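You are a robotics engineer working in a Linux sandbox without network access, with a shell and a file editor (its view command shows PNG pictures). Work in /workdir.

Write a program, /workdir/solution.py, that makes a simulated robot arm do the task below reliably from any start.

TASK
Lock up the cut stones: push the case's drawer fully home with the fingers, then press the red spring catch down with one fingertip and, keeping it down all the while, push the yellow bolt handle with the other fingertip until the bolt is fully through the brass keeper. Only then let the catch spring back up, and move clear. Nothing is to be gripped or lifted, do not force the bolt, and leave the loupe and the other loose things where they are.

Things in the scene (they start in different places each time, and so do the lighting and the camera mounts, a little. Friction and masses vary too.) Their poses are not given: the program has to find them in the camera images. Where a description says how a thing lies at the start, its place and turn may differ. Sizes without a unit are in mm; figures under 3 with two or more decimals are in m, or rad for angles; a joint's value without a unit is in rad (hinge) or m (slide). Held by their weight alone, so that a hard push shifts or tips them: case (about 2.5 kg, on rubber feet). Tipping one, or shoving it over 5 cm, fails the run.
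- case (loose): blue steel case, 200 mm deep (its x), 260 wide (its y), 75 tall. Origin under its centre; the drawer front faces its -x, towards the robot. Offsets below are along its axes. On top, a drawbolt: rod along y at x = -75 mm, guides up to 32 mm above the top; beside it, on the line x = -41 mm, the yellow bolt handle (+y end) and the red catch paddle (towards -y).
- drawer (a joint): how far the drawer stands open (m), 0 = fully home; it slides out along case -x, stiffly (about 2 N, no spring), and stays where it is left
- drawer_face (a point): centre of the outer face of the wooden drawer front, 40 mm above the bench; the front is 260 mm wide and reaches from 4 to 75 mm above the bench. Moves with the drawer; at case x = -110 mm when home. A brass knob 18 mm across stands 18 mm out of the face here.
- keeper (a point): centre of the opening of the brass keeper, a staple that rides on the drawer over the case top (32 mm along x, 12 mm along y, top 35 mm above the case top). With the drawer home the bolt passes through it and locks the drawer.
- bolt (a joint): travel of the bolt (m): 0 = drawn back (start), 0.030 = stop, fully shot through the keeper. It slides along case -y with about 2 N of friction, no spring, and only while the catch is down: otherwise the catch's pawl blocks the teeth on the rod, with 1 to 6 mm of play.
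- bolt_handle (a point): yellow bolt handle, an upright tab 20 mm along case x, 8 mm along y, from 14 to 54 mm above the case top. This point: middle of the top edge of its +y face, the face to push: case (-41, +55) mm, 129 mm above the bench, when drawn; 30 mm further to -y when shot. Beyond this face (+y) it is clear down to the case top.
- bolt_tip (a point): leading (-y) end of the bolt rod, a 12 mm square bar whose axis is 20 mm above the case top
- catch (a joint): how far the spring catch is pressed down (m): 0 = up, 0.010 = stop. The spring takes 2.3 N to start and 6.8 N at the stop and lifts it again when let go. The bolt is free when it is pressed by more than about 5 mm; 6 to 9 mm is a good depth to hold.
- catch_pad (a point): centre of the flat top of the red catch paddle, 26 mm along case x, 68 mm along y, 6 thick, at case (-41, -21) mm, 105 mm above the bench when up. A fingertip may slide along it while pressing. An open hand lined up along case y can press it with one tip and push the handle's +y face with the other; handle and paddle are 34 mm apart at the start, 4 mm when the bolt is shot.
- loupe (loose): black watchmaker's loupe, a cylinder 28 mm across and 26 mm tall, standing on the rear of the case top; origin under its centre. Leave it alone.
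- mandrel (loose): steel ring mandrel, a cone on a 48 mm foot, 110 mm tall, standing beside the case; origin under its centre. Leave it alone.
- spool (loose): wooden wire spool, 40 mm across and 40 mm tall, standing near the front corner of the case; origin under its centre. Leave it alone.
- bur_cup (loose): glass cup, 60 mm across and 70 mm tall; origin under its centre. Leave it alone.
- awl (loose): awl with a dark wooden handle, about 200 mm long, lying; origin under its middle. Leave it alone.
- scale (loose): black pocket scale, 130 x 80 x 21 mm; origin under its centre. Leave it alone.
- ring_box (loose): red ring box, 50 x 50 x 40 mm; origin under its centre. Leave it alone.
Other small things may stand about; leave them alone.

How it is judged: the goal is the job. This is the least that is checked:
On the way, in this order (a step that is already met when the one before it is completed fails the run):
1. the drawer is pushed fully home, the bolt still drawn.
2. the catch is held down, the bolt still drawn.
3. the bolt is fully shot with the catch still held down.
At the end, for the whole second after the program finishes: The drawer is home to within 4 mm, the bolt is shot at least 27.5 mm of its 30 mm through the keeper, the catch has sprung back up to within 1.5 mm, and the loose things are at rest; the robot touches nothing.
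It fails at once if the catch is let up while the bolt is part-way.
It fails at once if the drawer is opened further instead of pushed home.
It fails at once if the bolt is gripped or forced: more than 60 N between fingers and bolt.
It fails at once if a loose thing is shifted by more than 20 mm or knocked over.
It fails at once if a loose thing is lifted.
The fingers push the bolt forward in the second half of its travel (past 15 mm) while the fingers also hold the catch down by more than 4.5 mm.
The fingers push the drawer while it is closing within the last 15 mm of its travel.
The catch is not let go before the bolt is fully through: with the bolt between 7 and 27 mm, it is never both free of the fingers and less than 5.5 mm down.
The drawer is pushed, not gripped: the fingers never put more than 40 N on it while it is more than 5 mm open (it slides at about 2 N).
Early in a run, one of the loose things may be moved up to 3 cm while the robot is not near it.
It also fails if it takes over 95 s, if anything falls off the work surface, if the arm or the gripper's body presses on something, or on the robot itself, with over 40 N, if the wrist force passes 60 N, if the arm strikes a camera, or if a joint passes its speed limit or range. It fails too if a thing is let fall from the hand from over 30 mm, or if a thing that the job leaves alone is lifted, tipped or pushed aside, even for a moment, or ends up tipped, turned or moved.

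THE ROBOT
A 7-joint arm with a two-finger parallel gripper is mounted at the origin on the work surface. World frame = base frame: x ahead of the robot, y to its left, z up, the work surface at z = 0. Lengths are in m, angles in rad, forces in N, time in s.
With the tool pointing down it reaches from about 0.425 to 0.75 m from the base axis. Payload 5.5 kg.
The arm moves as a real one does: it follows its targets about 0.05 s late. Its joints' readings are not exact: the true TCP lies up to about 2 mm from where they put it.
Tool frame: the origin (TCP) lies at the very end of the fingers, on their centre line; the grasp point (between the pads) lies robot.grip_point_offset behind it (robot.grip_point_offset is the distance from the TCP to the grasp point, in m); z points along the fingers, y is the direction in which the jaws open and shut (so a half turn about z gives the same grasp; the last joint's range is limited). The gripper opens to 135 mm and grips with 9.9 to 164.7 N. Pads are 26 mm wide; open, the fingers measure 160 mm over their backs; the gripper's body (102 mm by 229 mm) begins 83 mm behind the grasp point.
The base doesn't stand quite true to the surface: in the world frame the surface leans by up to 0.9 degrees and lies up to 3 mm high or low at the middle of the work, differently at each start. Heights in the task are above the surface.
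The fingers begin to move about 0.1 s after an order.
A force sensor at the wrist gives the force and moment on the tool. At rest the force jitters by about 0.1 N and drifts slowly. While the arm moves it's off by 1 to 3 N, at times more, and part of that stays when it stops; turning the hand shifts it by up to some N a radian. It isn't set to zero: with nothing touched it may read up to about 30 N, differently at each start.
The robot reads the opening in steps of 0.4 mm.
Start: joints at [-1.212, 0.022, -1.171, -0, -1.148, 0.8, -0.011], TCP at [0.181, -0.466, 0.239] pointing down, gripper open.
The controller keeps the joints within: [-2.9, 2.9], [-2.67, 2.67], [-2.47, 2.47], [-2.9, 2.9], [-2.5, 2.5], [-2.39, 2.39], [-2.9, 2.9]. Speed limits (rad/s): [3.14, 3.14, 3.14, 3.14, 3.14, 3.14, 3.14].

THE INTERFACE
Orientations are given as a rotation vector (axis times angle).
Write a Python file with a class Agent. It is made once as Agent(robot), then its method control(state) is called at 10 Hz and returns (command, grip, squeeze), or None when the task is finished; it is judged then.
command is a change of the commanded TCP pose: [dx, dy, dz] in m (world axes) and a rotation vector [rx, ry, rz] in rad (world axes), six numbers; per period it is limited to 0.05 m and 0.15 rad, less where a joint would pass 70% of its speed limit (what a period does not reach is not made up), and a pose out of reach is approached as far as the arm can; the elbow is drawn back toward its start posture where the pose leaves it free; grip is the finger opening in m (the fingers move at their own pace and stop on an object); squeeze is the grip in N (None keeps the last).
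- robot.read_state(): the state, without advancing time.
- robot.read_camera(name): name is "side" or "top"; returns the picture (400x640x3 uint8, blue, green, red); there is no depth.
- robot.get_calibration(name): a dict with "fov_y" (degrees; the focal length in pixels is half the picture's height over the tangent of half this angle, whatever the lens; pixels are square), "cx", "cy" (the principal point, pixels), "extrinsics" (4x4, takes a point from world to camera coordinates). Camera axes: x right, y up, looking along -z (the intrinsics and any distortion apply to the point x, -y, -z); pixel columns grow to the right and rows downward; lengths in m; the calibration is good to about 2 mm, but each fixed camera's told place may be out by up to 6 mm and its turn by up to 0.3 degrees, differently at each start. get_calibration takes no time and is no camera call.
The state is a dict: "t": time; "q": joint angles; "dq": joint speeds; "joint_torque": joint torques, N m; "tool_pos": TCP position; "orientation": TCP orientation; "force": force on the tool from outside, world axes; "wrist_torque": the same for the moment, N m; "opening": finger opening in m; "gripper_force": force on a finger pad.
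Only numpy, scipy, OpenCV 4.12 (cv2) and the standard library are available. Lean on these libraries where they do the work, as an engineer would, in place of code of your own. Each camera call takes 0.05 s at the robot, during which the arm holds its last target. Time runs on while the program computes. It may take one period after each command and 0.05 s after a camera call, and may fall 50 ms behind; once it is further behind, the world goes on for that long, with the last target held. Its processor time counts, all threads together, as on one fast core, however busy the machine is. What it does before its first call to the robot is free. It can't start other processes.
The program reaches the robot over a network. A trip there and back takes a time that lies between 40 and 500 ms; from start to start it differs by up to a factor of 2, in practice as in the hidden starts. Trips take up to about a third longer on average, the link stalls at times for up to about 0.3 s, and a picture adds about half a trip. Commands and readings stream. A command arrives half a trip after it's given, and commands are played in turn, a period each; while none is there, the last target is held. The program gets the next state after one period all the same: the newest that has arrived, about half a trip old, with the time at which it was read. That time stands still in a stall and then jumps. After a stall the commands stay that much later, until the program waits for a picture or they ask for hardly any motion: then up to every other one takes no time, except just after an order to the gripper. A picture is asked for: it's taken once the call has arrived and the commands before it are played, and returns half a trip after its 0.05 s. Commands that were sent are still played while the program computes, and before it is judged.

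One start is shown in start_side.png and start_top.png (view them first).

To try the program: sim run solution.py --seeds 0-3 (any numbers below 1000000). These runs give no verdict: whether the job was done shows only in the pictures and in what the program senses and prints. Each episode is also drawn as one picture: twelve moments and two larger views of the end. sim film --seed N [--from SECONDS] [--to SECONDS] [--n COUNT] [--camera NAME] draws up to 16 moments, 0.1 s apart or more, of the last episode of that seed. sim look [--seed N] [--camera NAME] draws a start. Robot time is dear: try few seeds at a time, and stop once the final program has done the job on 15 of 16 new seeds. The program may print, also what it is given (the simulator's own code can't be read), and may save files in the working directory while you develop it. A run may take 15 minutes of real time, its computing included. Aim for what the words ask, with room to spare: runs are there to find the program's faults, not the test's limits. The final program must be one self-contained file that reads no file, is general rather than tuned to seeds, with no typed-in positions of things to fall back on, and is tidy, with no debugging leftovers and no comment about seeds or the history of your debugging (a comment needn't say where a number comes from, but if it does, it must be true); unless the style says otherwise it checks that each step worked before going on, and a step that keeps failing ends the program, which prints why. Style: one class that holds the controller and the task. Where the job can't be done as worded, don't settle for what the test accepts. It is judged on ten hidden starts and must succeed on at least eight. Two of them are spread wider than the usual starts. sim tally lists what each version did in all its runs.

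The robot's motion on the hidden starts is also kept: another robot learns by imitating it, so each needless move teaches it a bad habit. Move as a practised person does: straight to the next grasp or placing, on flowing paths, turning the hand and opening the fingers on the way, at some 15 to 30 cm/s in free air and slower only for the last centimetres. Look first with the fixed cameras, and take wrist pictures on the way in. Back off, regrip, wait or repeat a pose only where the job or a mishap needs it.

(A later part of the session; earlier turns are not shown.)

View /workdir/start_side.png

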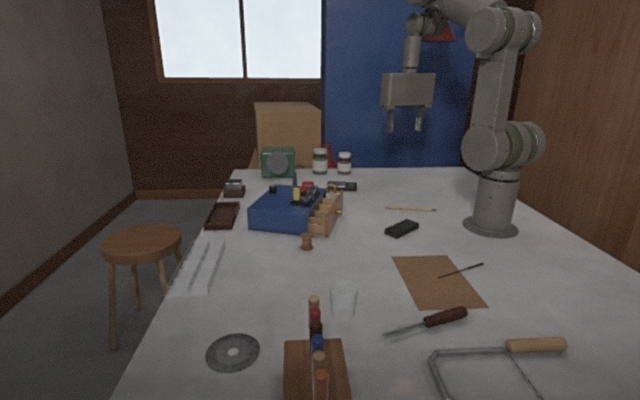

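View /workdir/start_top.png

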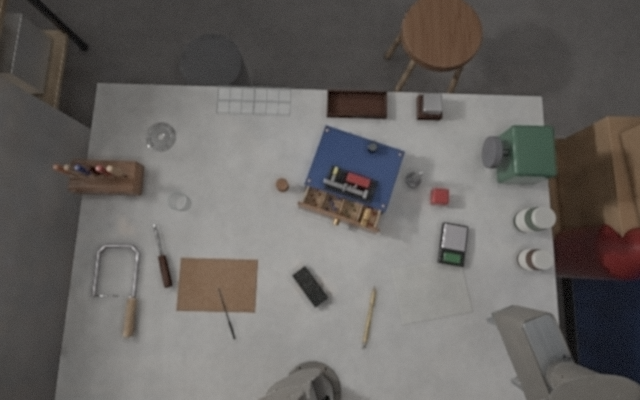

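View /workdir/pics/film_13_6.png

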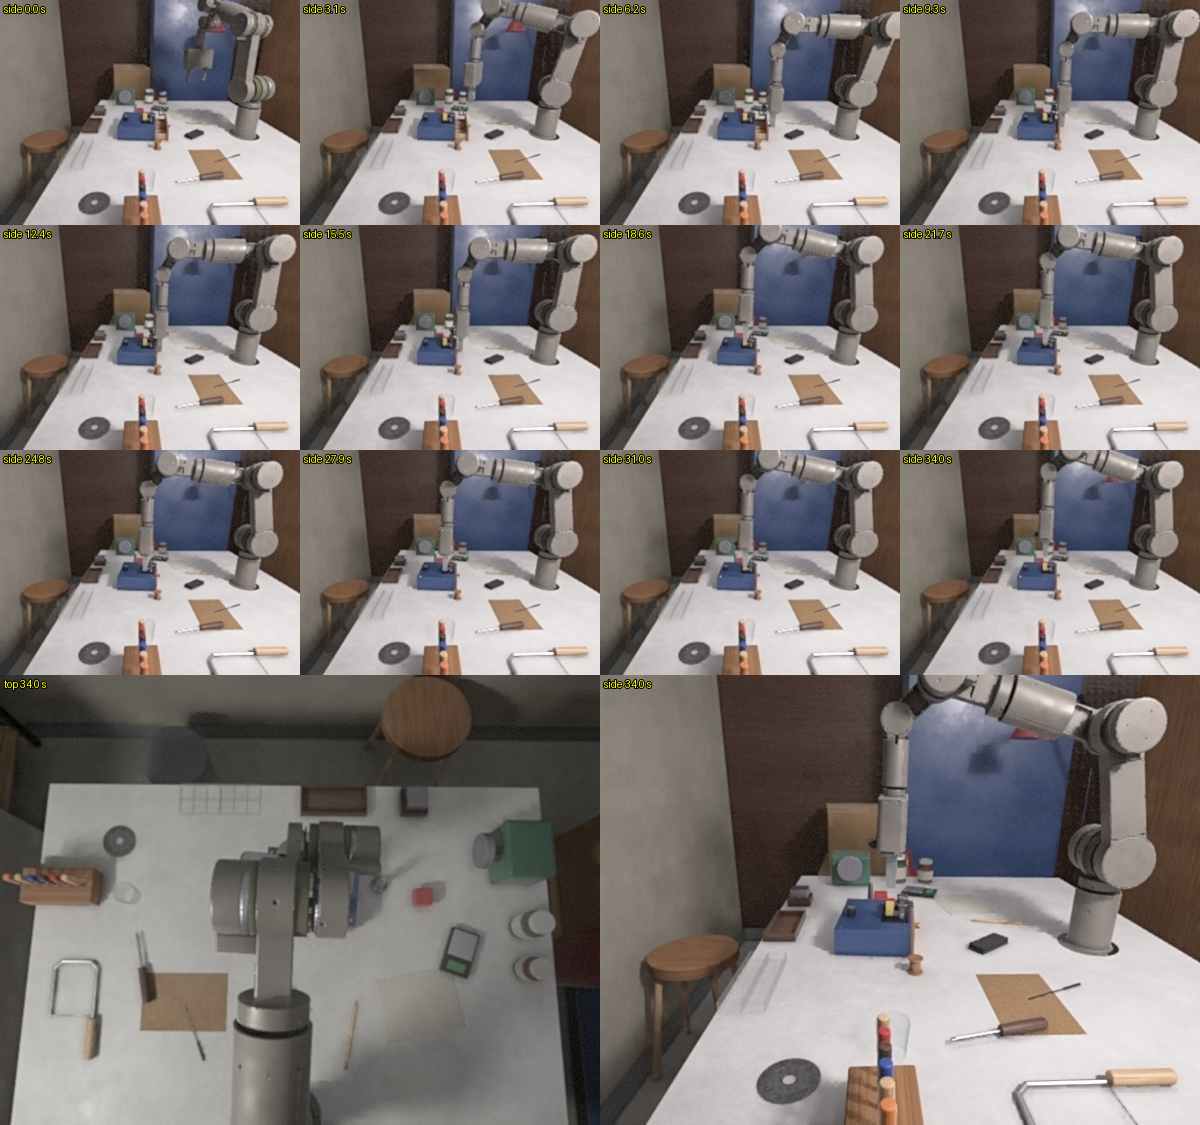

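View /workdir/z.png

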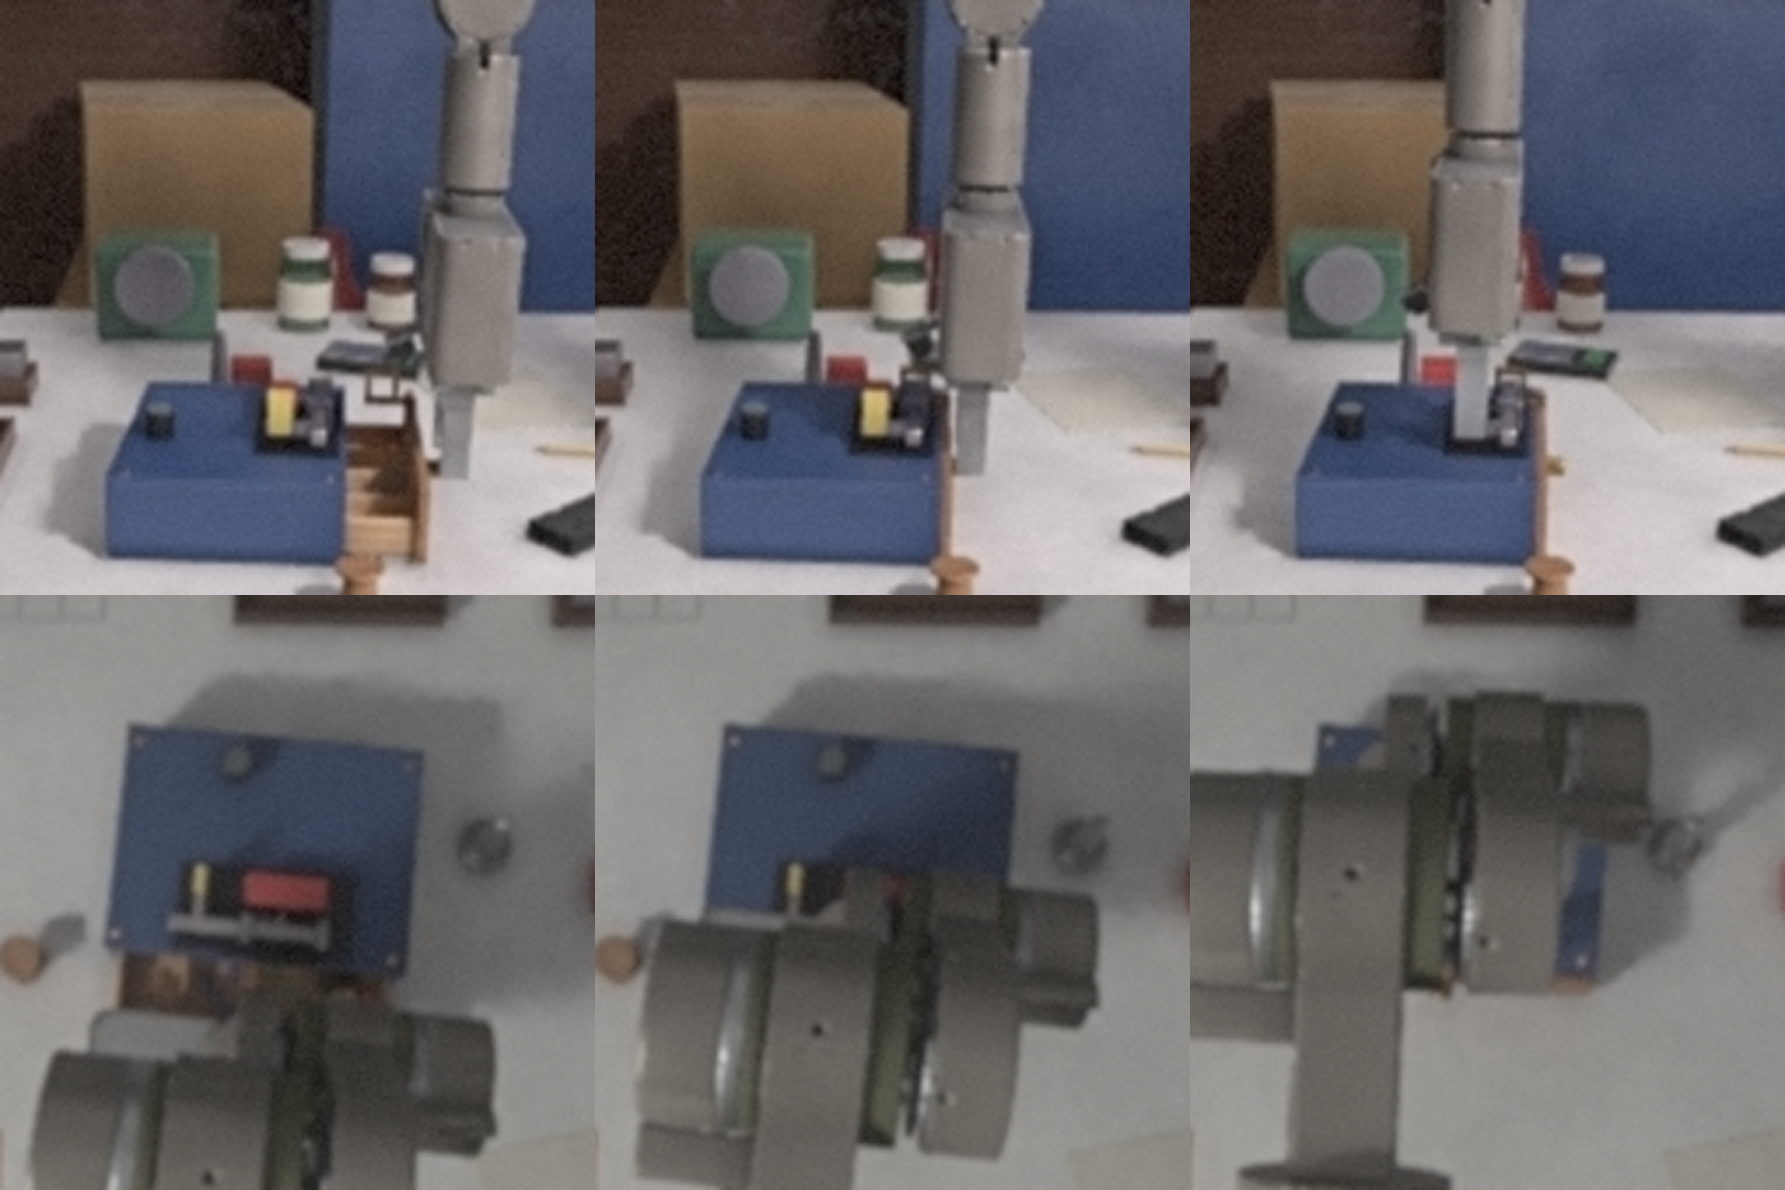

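```bash
cd /workdir; cat > solution.py <<'E'
"""Lock the case: push the drawer home, hold the catch down, shoot the bolt, let go.

The fixed cameras place the case to within several millimetres; the rest is felt with the
fingers. The hand stays open and lined up along the case's y axis throughout.
Positions are in the case's frame (m) unless they are called world.
"""
import itertools

import cv2
import numpy as np
from scipy.interpolate import BSpline
from scipy.ndimage import map_coordinates
from scipy.optimize import least_squares
from scipy.spatial.transform import Rotation

PERIOD = 0.1
X, Y, Z = np.eye(3)

# The case
BOX = np.array([[-0.100, -0.130, 0.004], [0.100, 0.130, 0.075]])
FACE_X = -0.110          # drawer face when home
LATCH_X = -0.041         # line of the handle and the paddle
HANDLE_Y = 0.055         # face to push, bolt drawn
HANDLE_Z = 0.129
BOLT_TRAVEL = 0.030
PADDLE_Z = 0.105
SPRING_PRELOAD = 2.3     # N
SPRING_RATE = 450.0      # N/m

# The hand
OPENING = 0.066          # straddles the knob; keeps one tip on the paddle over the whole stroke
SQUEEZE = 10.0
HALF_PAD = 0.013
PUSH_Z = 0.055           # fingertip height on the drawer front
HANDLE_GAP = 0.015       # room left behind the handle for the cameras' error
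HOLD_DEPTH = 0.0075

# Motion (m/s, m/s^2) and touch (N)
AIR_SPEED = 0.28
NEAR_SPEED = 0.16
AIR_ACCEL = 0.6
PRESS_SPEED = 0.016
CONTACT_ACCEL = 0.15
TOUCH_FORCE = 0.8
STOP_FORCE = 2.0         # rise over the sliding force that marks an end stop
JAM_FORCE = 10.0
WRIST_LIMIT = 40.0
TRIES = 3


class Failure(Exception):
    """A step did not work and cannot be put right."""


class Agent:
    def __init__(self, robot):
        self.robot = robot
        self.calibration = {name: robot.get_calibration(name) for name in ("top", "side")}
        self.state = None
        self.case = None         # world x, y and yaw
        self.target = None       # commanded TCP position, world
        self.heading = None      # commanded direction of the jaws, world
        self.wrist_zero = None
        self.steps = self.task()

    def control(self, state):
        self.state = state
        try:
            command = next(self.steps)
            if np.linalg.norm(state["force"] - self.wrist_zero) > WRIST_LIMIT:
                raise Failure("the hand ran into something")
        except StopIteration:
            return None
        except Failure as why:
            print(f"Stopped: {why}.")
            return None
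        return command, OPENING, SQUEEZE

    # ------------------------------------------------------------------ the task

    def task(self):
        self.target = np.array(self.state["tool_pos"])
        jaws = Rotation.from_rotvec(self.state["orientation"]).apply(Y)
        self.heading = np.arctan2(jaws[1], jaws[0])
        self.wrist_zero = np.array(self.state["force"])

        stands_open, side_pose = self.survey()
        yield from self.swing_in(stands_open)
        self.follow_case(side_pose)
        yield from self.close_drawer(stands_open)
        paddle_z = yield from self.press_catch()
        yield from self.shoot_bolt(paddle_z)
        yield from self.let_go(paddle_z)
        print("Locked: drawer home, bolt shot, catch up.")

    def swing_in(self, stands_open):
        """Arc round the base to above the drawer front, turning the hand on the way."""
        hover = self.to_world([FACE_X - stands_open - HALF_PAD - 0.020, 0, 0.130])
        start, end = ([np.hypot(*p[:2]), np.arctan2(p[1], p[0]), p[2]] for p in (self.target, hover))
        radius, angle, height = np.linspace(start, end, 6).T
        arc = np.column_stack([radius * np.cos(angle), radius * np.sin(angle), height])
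        yield from self.travel(self.to_case(arc[1:]), AIR_SPEED)

    def close_drawer(self, stands_open):
        """Push the drawer to its stop with the fingers' edges, one each side of the knob."""
        home = FACE_X - HALF_PAD
        front = home - stands_open
        speed = 0.05
        yield from self.travel([[front - 0.022, 0, 0.095], [front - 0.022, 0, PUSH_Z],
                                [front - 0.008, 0, PUSH_Z]], NEAR_SPEED, end_speed=speed)
        for _ in range(TRIES):
            free, stop = yield from self.push(X, front, stands_open, speed, creep=0.006, margin=0.003)
            if stop is not None and stop > home - 0.015 and stop - free > stands_open - 0.006:
                self.case[:2] = self.to_world((stop - home) * X)[:2]
                return
            if stop is None:
                raise Failure("the drawer's stop was not felt where the case was seen")
            yield from self.travel([self.commanded() - 0.012 * X], speed)
            yield from self.settle()
            front, stands_open = stop, max(free + stands_open, home - 0.009) - stop
        raise Failure("the drawer jams before it is home")

    def press_catch(self):
        """Arch over the bolt and press the paddle; returns the paddle's height when up."""
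        x, y = LATCH_X + 0.002, HANDLE_Y + HANDLE_GAP - OPENING / 2
        back = FACE_X - HALF_PAD - 0.012
        way = [[back, 0, PUSH_Z], [back, 0.3 * y, 0.085], [back, y, 0.140], [x, y, 0.140]]
        for _ in range(TRIES):
            yield from self.travel(way + [[x, y, PADDLE_Z + 0.009]], NEAR_SPEED, end_speed=PRESS_SPEED)
            while self.felt() < TOUCH_FORCE and self.measured()[2] > PADDLE_Z - 0.012:
                yield self.advance(-Z, PRESS_SPEED, lead=HOLD_DEPTH)
            if self.felt() < TOUCH_FORCE:
                shift = -0.008   # passed the end of the paddle
            elif self.measured()[2] > (PADDLE_Z + HANDLE_Z) / 2:
                shift = 0.008    # landed on the handle
            else:
                depth = np.clip((self.felt() - SPRING_PRELOAD) / SPRING_RATE, 0, 0.010)
                paddle_z = self.measured()[2] + depth
                yield from self.travel([[x, y, paddle_z - HOLD_DEPTH]], 2 * PRESS_SPEED,
                                       start_speed=PRESS_SPEED)
                return paddle_z
            self.case[:2] = self.to_world(shift * Y)[:2]
            way = [[x, y - shift, 0.150], [x, y, 0.150]]
        raise Failure("the catch paddle was not found")

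    def shoot_bolt(self, paddle_z):
        """Slide the hand along the paddle until the other finger has the bolt at its stop."""
        behind, stroke = OPENING / 2 - HANDLE_Y, BOLT_TRAVEL
        for _ in range(TRIES):
            yield from self.await_catch(paddle_z)
            free, stop = yield from self.push(-Y, behind, stroke, 0.03, creep=0.004, margin=0.001)
            if stop is None:
                raise Failure("the bolt's stop was not felt where the handle was seen")
            if stop - free > stroke - 0.0025:
                return
            eased = self.commanded() + 0.010 * Y
            eased[2] = paddle_z - HOLD_DEPTH - 0.001
            yield from self.travel([eased], 0.03)
            yield from self.settle()
            behind, stroke = stop, free + stroke - stop
        raise Failure("the bolt jams before it is through the keeper")

    def await_catch(self, paddle_z):
        """Go on once height and spring force both say that the catch frees the bolt."""
        for _ in range(20):
            if (paddle_z - self.measured()[2] > 0.006
                    and self.felt() > SPRING_PRELOAD + 0.004 * SPRING_RATE):
                return
            yield np.zeros(6)
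        raise Failure("the catch does not stay down")

    def let_go(self, paddle_z):
        """Ease off the handle and rise clear, feeling the catch follow the finger up."""
        off = self.commanded() + 0.010 * Y
        for command in itertools.chain(
                self.travel([off, off + 0.012 * Z], 0.05, end_speed=0.05),
                self.travel([off + 0.080 * Z], NEAR_SPEED, start_speed=0.05),
                self.settle()):
            if self.felt() < TOUCH_FORCE and self.measured()[2] < paddle_z - 0.003:
                raise Failure("the catch did not spring back up")
            yield command
        if self.felt() > TOUCH_FORCE:
            raise Failure("the fingers still touch something")

    # ------------------------------------------------------------------ moving and feeling

    def to_world(self, points, pose=None):
        x, y, yaw = self.case if pose is None else pose
        return np.asarray(points) @ Rotation.from_euler("z", yaw).as_matrix().T + [x, y, 0]

    def to_case(self, points, pose=None):
        x, y, yaw = self.case if pose is None else pose
        return (np.asarray(points) - [x, y, 0]) @ Rotation.from_euler("z", yaw).as_matrix()

    def commanded(self):
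        return self.to_case(self.target)

    def measured(self):
        return self.to_case(self.state["tool_pos"])

    def felt(self):
        """Force on both fingers together; the reading is the mean of the two."""
        return 2 * self.state["gripper_force"]

    def command(self, point, turn=0.0):
        world = self.to_world(point)
        change = np.r_[world - self.target, 0, 0, turn]
        self.target = world
        self.heading += turn
        return change

    def travel(self, points, speed, start_speed=0.0, end_speed=0.0):
        """Follow a spline shaped by the points to the last one, lining the jaws up with the case."""
        points = np.vstack([self.commanded(), points])
        degree = min(2, len(points) - 1)
        knots = np.pad(np.linspace(0, 1, len(points) - degree + 1), degree, mode="edge")
        path = BSpline(knots, points, degree)(np.linspace(0, 1, 400))
        pieces = np.linalg.norm(np.diff(path, axis=0), axis=1)
        length = np.r_[0, np.cumsum(pieces)]
        middle = length[1:] - pieces / 2
        speeds = np.minimum(speed, np.sqrt(np.minimum(
            start_speed ** 2 + 2 * AIR_ACCEL * middle,
            end_speed ** 2 + 2 * AIR_ACCEL * (length[-1] - middle))))
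        times = np.r_[0, np.cumsum(pieces / np.maximum(speeds, 1e-4))]
        ticks = np.linspace(0, times[-1], max(1, round(times[-1] / PERIOD)) + 1)
        turn = self.case[2] + np.pi / 2 - self.heading
        shares = np.diff(np.interp(ticks, times, np.linspace(0, 1, len(times))))
        for tick, share in zip(ticks[1:], shares):
            yield self.command([np.interp(tick, times, column) for column in path.T], turn * share)

    def advance(self, direction, speed, lead):
        """One step that stays within `lead` of the last reading, so that lag cannot build up force."""
        ahead = (self.commanded() - self.measured()) @ direction
        return self.command(self.commanded() + direction * np.clip(lead - ahead, 0, speed * PERIOD))

    def settle(self):
        """Hold still until the readings have caught up with the commands."""
        for _ in range(15):
            if np.linalg.norm(self.commanded() - self.measured()) < 0.004:
                return
            yield np.zeros(6)

    def push(self, direction, meets_at, stroke, speed, creep, margin):
        """Push a sliding part to its stop, slowing to a creep just before the stop is due.

        The first touch tells where the stop will be. Returns, as distances along the direction,
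        the last reading before that touch and the place of the stop (None if none was felt).
        """
        free, free_force, sliding = self.measured() @ direction, self.felt(), []
        while (at := self.measured() @ direction) < meets_at + stroke + 0.020:
            force = self.felt()
            if not sliding and force < free_force + TOUCH_FORCE:
                free, free_force = at, (free_force + force) / 2
            else:
                sliding.append(force)
            earliest = meets_at + stroke - 0.012
            if sliding:
                earliest = max(earliest, free + stroke - margin)
                rise = STOP_FORCE if at > earliest - 0.003 else JAM_FORCE
                if force > min(np.median(sliding) + rise, free_force + JAM_FORCE):
                    return free, at
            left = earliest - self.commanded() @ direction
            if left > creep * PERIOD:
                braked = min(speed, np.sqrt(2 * CONTACT_ACCEL * left) * 0.7, left / PERIOD)
                yield self.advance(direction, max(braked, creep), lead=0.035)
            else:
                yield self.advance(direction, creep, lead=max(earliest - at, 0) + 0.004)
        return free, None

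    # ------------------------------------------------------------------ seeing

    def survey(self):
        """Set the case's pose; returns how far the drawer is open and the side camera's own fit."""
        for _ in range(TRIES):
            top = self.picture("top")
            guess = self.find_lid(top)
            pose = None if guess is None else self.fit_outline("top", top, guess)
            stands_open = None if pose is None else self.drawer_opening(top, pose)
            if stands_open is not None:
                break
        else:
            raise Failure("the case and its open drawer were not found in the top picture")
        side_pose = self.side_fit(pose)
        # Across its line of sight the side camera is as good as the top one: average the two there.
        sight = pose[:2] - self.eye("side")[:2]
        across = np.array([-sight[1], sight[0], 0]) / np.linalg.norm(sight)
        self.case = pose + across * (across @ (side_pose - pose)) / 2
        return stands_open, side_pose

    def follow_case(self, side_pose):
        """Look again before reaching down, in case the case was moved while the hand was away."""
        moved = self.side_fit(side_pose) - side_pose
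        if np.linalg.norm(moved[:2]) > 0.004:
            self.case += moved

    def side_fit(self, guess):
        for _ in range(TRIES):
            image = self.picture("side")
            pose = self.fit_outline("side", image, self.search_outline("side", image, guess))
            if pose is not None:
                return pose
        raise Failure("the case was not found in the side picture")

    def picture(self, camera):
        return self.robot.read_camera(camera).astype(np.float32)

    def eye(self, camera):
        return np.linalg.inv(self.calibration[camera]["extrinsics"])[:3, 3]

    def project(self, camera, world):
        lens = self.calibration[camera]
        pose = np.asarray(lens["extrinsics"])
        seen = world @ pose[:3, :3].T + pose[:3, 3]
        focal = 200 / np.tan(np.radians(lens["fov_y"]) / 2)
        return focal * seen[..., :2] * [-1, 1] / seen[..., 2:] + [lens["cx"], lens["cy"]]

    @staticmethod
    def sample(channel, pixels):
        return map_coordinates(channel, [pixels[..., 1], pixels[..., 0]], order=1, mode="nearest")

    @staticmethod
    def blueness(image):
        """Positive on the case, negative on wood, little changed by shadows."""
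        return (image[..., 0] - image[..., 2]) / (image.sum(axis=-1) + 20)

    def find_lid(self, image):
        """Rough pose of the case: the blue rectangle of its size in a plan of the bench at lid height."""
        cell, corner = 0.003, np.array([0.2, -0.6])
        x, y = np.meshgrid(np.arange(corner[0], 1.0, cell), np.arange(corner[1], 0.6, cell))
        pixels = self.project("top", np.dstack([x, y, np.full_like(x, BOX[1, 2])]))
        plan = self.sample(self.blueness(image), pixels)
        blue = (plan > np.median(plan) + 0.06).astype(np.uint8)
        contours, _ = cv2.findContours(blue, cv2.RETR_EXTERNAL, cv2.CHAIN_APPROX_SIMPLE)
        for contour in sorted(contours, key=cv2.contourArea, reverse=True):
            centre, size, angle = cv2.minAreaRect(contour)
            if np.allclose(np.sort(size) * cell, (BOX[1] - BOX[0])[:2], atol=0.035):
                yaw = (angle + (90 if size[0] > size[1] else 0) + 90) % 180 - 90
                return np.r_[corner + cell * np.array(centre), np.radians(yaw)]
        return None

    def outline(self, camera, pose):
        """Points on the case's silhouette, their pixels and the outward normals in the picture."""
        eye = self.to_case(self.eye(camera), pose)
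        faces_eye = np.array([eye < BOX[0], eye > BOX[1]])
        points, tangents = [], []
        for axis, i, j in itertools.product(range(3), (0, 1), (0, 1)):
            a, b = np.delete(np.arange(3), axis)
            beside_drawer = axis == 1 and i == 0
            if faces_eye[i, a] != faces_eye[j, b] and not beside_drawer:
                for along in np.arange(BOX[0, axis] + 0.012, BOX[1, axis] - 0.010, 0.006):
                    point = np.empty(3)
                    point[[axis, a, b]] = along, BOX[i, a], BOX[j, b]
                    points.append(point)
                    tangents.append(0.001 * np.eye(3)[axis])
        points = np.array(points)
        pixels, ahead, centre = (self.project(camera, self.to_world(p, pose))
                                 for p in (points, points + tangents, BOX.mean(axis=0)))
        normals = (ahead - pixels)[:, ::-1] * [1, -1]
        normals *= np.sign(np.sum((pixels - centre) * normals, axis=1, keepdims=True))
        return points, pixels, normals / np.linalg.norm(normals, axis=1, keepdims=True)

    def search_outline(self, camera, image, guess):
        """The pose within 5 cm of the guess whose silhouette best parts blue from the rest."""
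        points, _, normals = self.outline(camera, guess)
        steps = np.arange(-0.05, 0.051, 0.005)
        shifts = np.array(list(itertools.product(steps, steps, [0])))
        pixels = self.project(camera, self.to_world(points, guess) + shifts[:, None])
        blue = np.maximum(image[..., 0] - image[..., 2], 0)
        contrast = self.sample(blue, pixels - 2 * normals) - self.sample(blue, pixels + 2 * normals)
        return guess + shifts[contrast.mean(axis=1).argmax()]

    def fit_outline(self, camera, image, pose):
        """Refine the pose on the silhouette's edges, to a fraction of a pixel; None if they don't fit."""
        blue = image[..., 0] - image[..., 2]
        reach = np.linspace(-4, 4, 33)
        for _ in range(4):
            points, pixels, normals = self.outline(camera, pose)
            profiles = self.sample(blue, pixels[:, None] + reach[:, None] * normals[:, None])
            inside, outside = profiles[:, :5].mean(axis=1), profiles[:, -5:].mean(axis=1)
            clear = (inside - outside > 12) & (inside > 0.6 * np.median(inside))
            if clear.mean() < 0.4:
                return None
            share = (profiles.mean(axis=1) - outside)[clear] / (inside - outside)[clear]
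            points, normals = points[clear], normals[clear]
            edges = pixels[clear] + (share[:, None] - 0.5) * np.ptp(reach) * normals

            def misfit(values):
                seen = self.project(camera, self.to_world(points, values[:3]))
                return np.sum((seen - edges) * normals, axis=1) - values[3]   # last: blur of the edge

            fit = least_squares(misfit, np.r_[pose, 0], loss="cauchy", f_scale=0.4, x_scale="jac")
            pose = fit.x[:3]
        return pose if np.median(np.abs(fit.fun)) < 0.6 else None

    def drawer_opening(self, image, pose):
        """How far the drawer stands open, from where its wooden front ends against the bench."""
        xs = np.arange(FACE_X - 0.150, FACE_X, 0.0005)
        x, y = np.meshgrid(xs, np.r_[-0.060:-0.020:0.004, 0.020:0.120:0.004])
        sees_face = self.to_case(self.eye("top"), pose)[0] < FACE_X - 0.06
        edge = np.dstack([x, y, np.full_like(x, BOX[0 if sees_face else 1, 2])])
        pixels = self.project("top", self.to_world(edge, pose))
        wood = -np.median(self.sample(self.blueness(image), pixels), axis=0)
        bench = np.median(wood[:60])
        if wood.max() - bench < 0.04:
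            return None
        return FACE_X - xs[np.argmax(wood > (bench + wood.max()) / 2)]
E
cat > tv.py <<'E'
import pickle,glob,numpy as np,time,cv2
from solution import *
class Rb:
    def __init__(s,d):s.d=d;s.i={'top':0,'side':0}
    def get_calibration(s,n):return s.d[n+'_cal']
    def read_camera(s,n):s.i[n]+=1;return s.d[n][(s.i[n]-1)%len(s.d[n])]
f=lambda p:(p*[1e3,1e3,57.3]).round(1)
for fn in sorted(glob.glob('data/g_*.pkl')):
    d=pickle.load(open(fn,'rb'));a=Agent(Rb(d));t=time.time();o,sp=a.survey();t=time.time()-t
    e=[a.side_fit(sp+[.03*np.cos(k),.03*np.sin(k),.05*np.sin(3*k)])-sp for k in range(6)]
    print(f(a.case),f(sp),round(o*1e3,1),round(t,2),f(np.abs(e).max(0)))
E
python3 tv.py
cat > hook.py <<'E'

import pickle, time
_A=Agent
class Agent(_A):
    def __init__(s,r):
        super().__init__(r);s.log=[];s.pics=[];s.notes=[]
    def picture(s,c):
        im=super().picture(c);s.pics.append((c,im.astype('u1')));return im
    def survey(s):
        r=super().survey();print('case',(s.case*[1e3,1e3,57.3]).round(1),'open %.1f'%(r[0]*1e3));return r
    def side_fit(s,g):
        r=super().side_fit(g);print('side-guess',((r-g)*[1e3,1e3,57.3]).round(1));return r
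    def push(s,d,m,st,*a,**k):
        r=yield from super().push(d,m,st,*a,**k)
        print('push t=%.1f'%s.state['t'],d,'free-exp %.1f stop-exp %.1f travel-exp %.1f'%((r[0]-m)*1e3,((r[1] or 9)-m-st)*1e3,((r[1] or 9)-r[0]-st)*1e3));return r
    def press_catch(s):
        z=yield from super().press_catch();print('paddle %.1f'%(z*1e3));s.pz=z;return z
    def control(s,st):
        c=super().control(st);g=s.steps.gi_yieldfrom
        if s.case is not None: s.log.append((g.__name__ if g else '-',st['t'],s.commanded()*1e3,s.measured()*1e3,s.to_case(st['force']-s.wrist_zero,[0,0,s.case[2]]),s.felt(),st['opening']*1e3,st['q']))
        if c is None:
            L=s.log;b=[s.pz*1e3-l[3][2] for l in L if l[0]=='shoot_bolt' and l[3][1]<34] if hasattr(s,'pz') else []
            if b: print('depth %.1f..%.1f'%(min(b),max(b)),'Fx %.1f Fy %.1f Fz %.1f felt %.1f'%(max(-l[4][0] for l in L),max(l[4][1] for l in L),max(l[4][2] for l in L),max(l[5] for l in L)))
            pickle.dump(dict(log=L,pics=s.pics,cal=s.calibration,case=s.case),open('data/r_%d.pkl'%(time.time()*1000),'wb'))
        return c
E
cat > show.py <<'E'
import pickle,glob,sys,numpy as np
np.set_printoptions(precision=1,suppress=True,linewidth=200,floatmode='fixed')
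d=pickle.load(open(sorted(glob.glob('data/r_*.pkl'))[int(sys.argv[1])],'rb'))
for l in d['log']:
    if len(sys.argv)>2 and l[0] not in sys.argv[2:]:continue
    print(l[0][:5],'%.2f'%l[1],l[2],l[3],l[4],'%.1f %.1f'%l[5:7])
E
```

```text
[619.7  -7.8  14.4] [621.8  -8.6  14.3] 36.0 0.05 [0.1 0.3 0.2]
[657.6 -88.8 -19. ] [654.4 -76.2 -19.2] 50.0 0.05 [0.7 0.3 0.3]
[604.6 -23.2  -7.6] [606.4 -15.3  -6.8] 26.5 0.05 [0.1 0.2 0.1]
[646.2  49.3 -10.8] [646.6  62.6 -10.9] 44.5 0.05 [0.1 0.3 0.1]
[650.6 -65.4 -14.4] [653.5 -54.2 -13.6] 40.0 0.05 [0.2 0.2 0.2]
[ 652.9 -120.3   12.9] [ 646.9 -121.4    8.4] 28.0 0.05 [1.8 0.6 1.3]
[620.1 -53.1  -4.8] [619.7 -53.5  -5. ] 58.5 0.05 [0.1 0.3 0.1]
[642.5 168.1   2.9] [644.4 162.6   2.8] 29.5 0.05 [0.1 0.2 0.1]
[672.9 172.4  -1.9] [670.4 169.3  -2.1] 48.5 0.05 [0.1 0.3 0.1]
[686.3  19.6  -2.2] [684.   51.5  -1.8] 48.5 0.05 [0.2 0.3 0.1]
[698.3  30.8   5.4] [698.4  45.4   5.8] 40.0 0.05 [0.2 0.3 0.2]
[ 6.015e+02  1.035e+02 -2.000e-01] [ 6.082e+02  1.070e+02 -4.000e-01] 31.5 0.05 [0.1 0.1 0.1]
```

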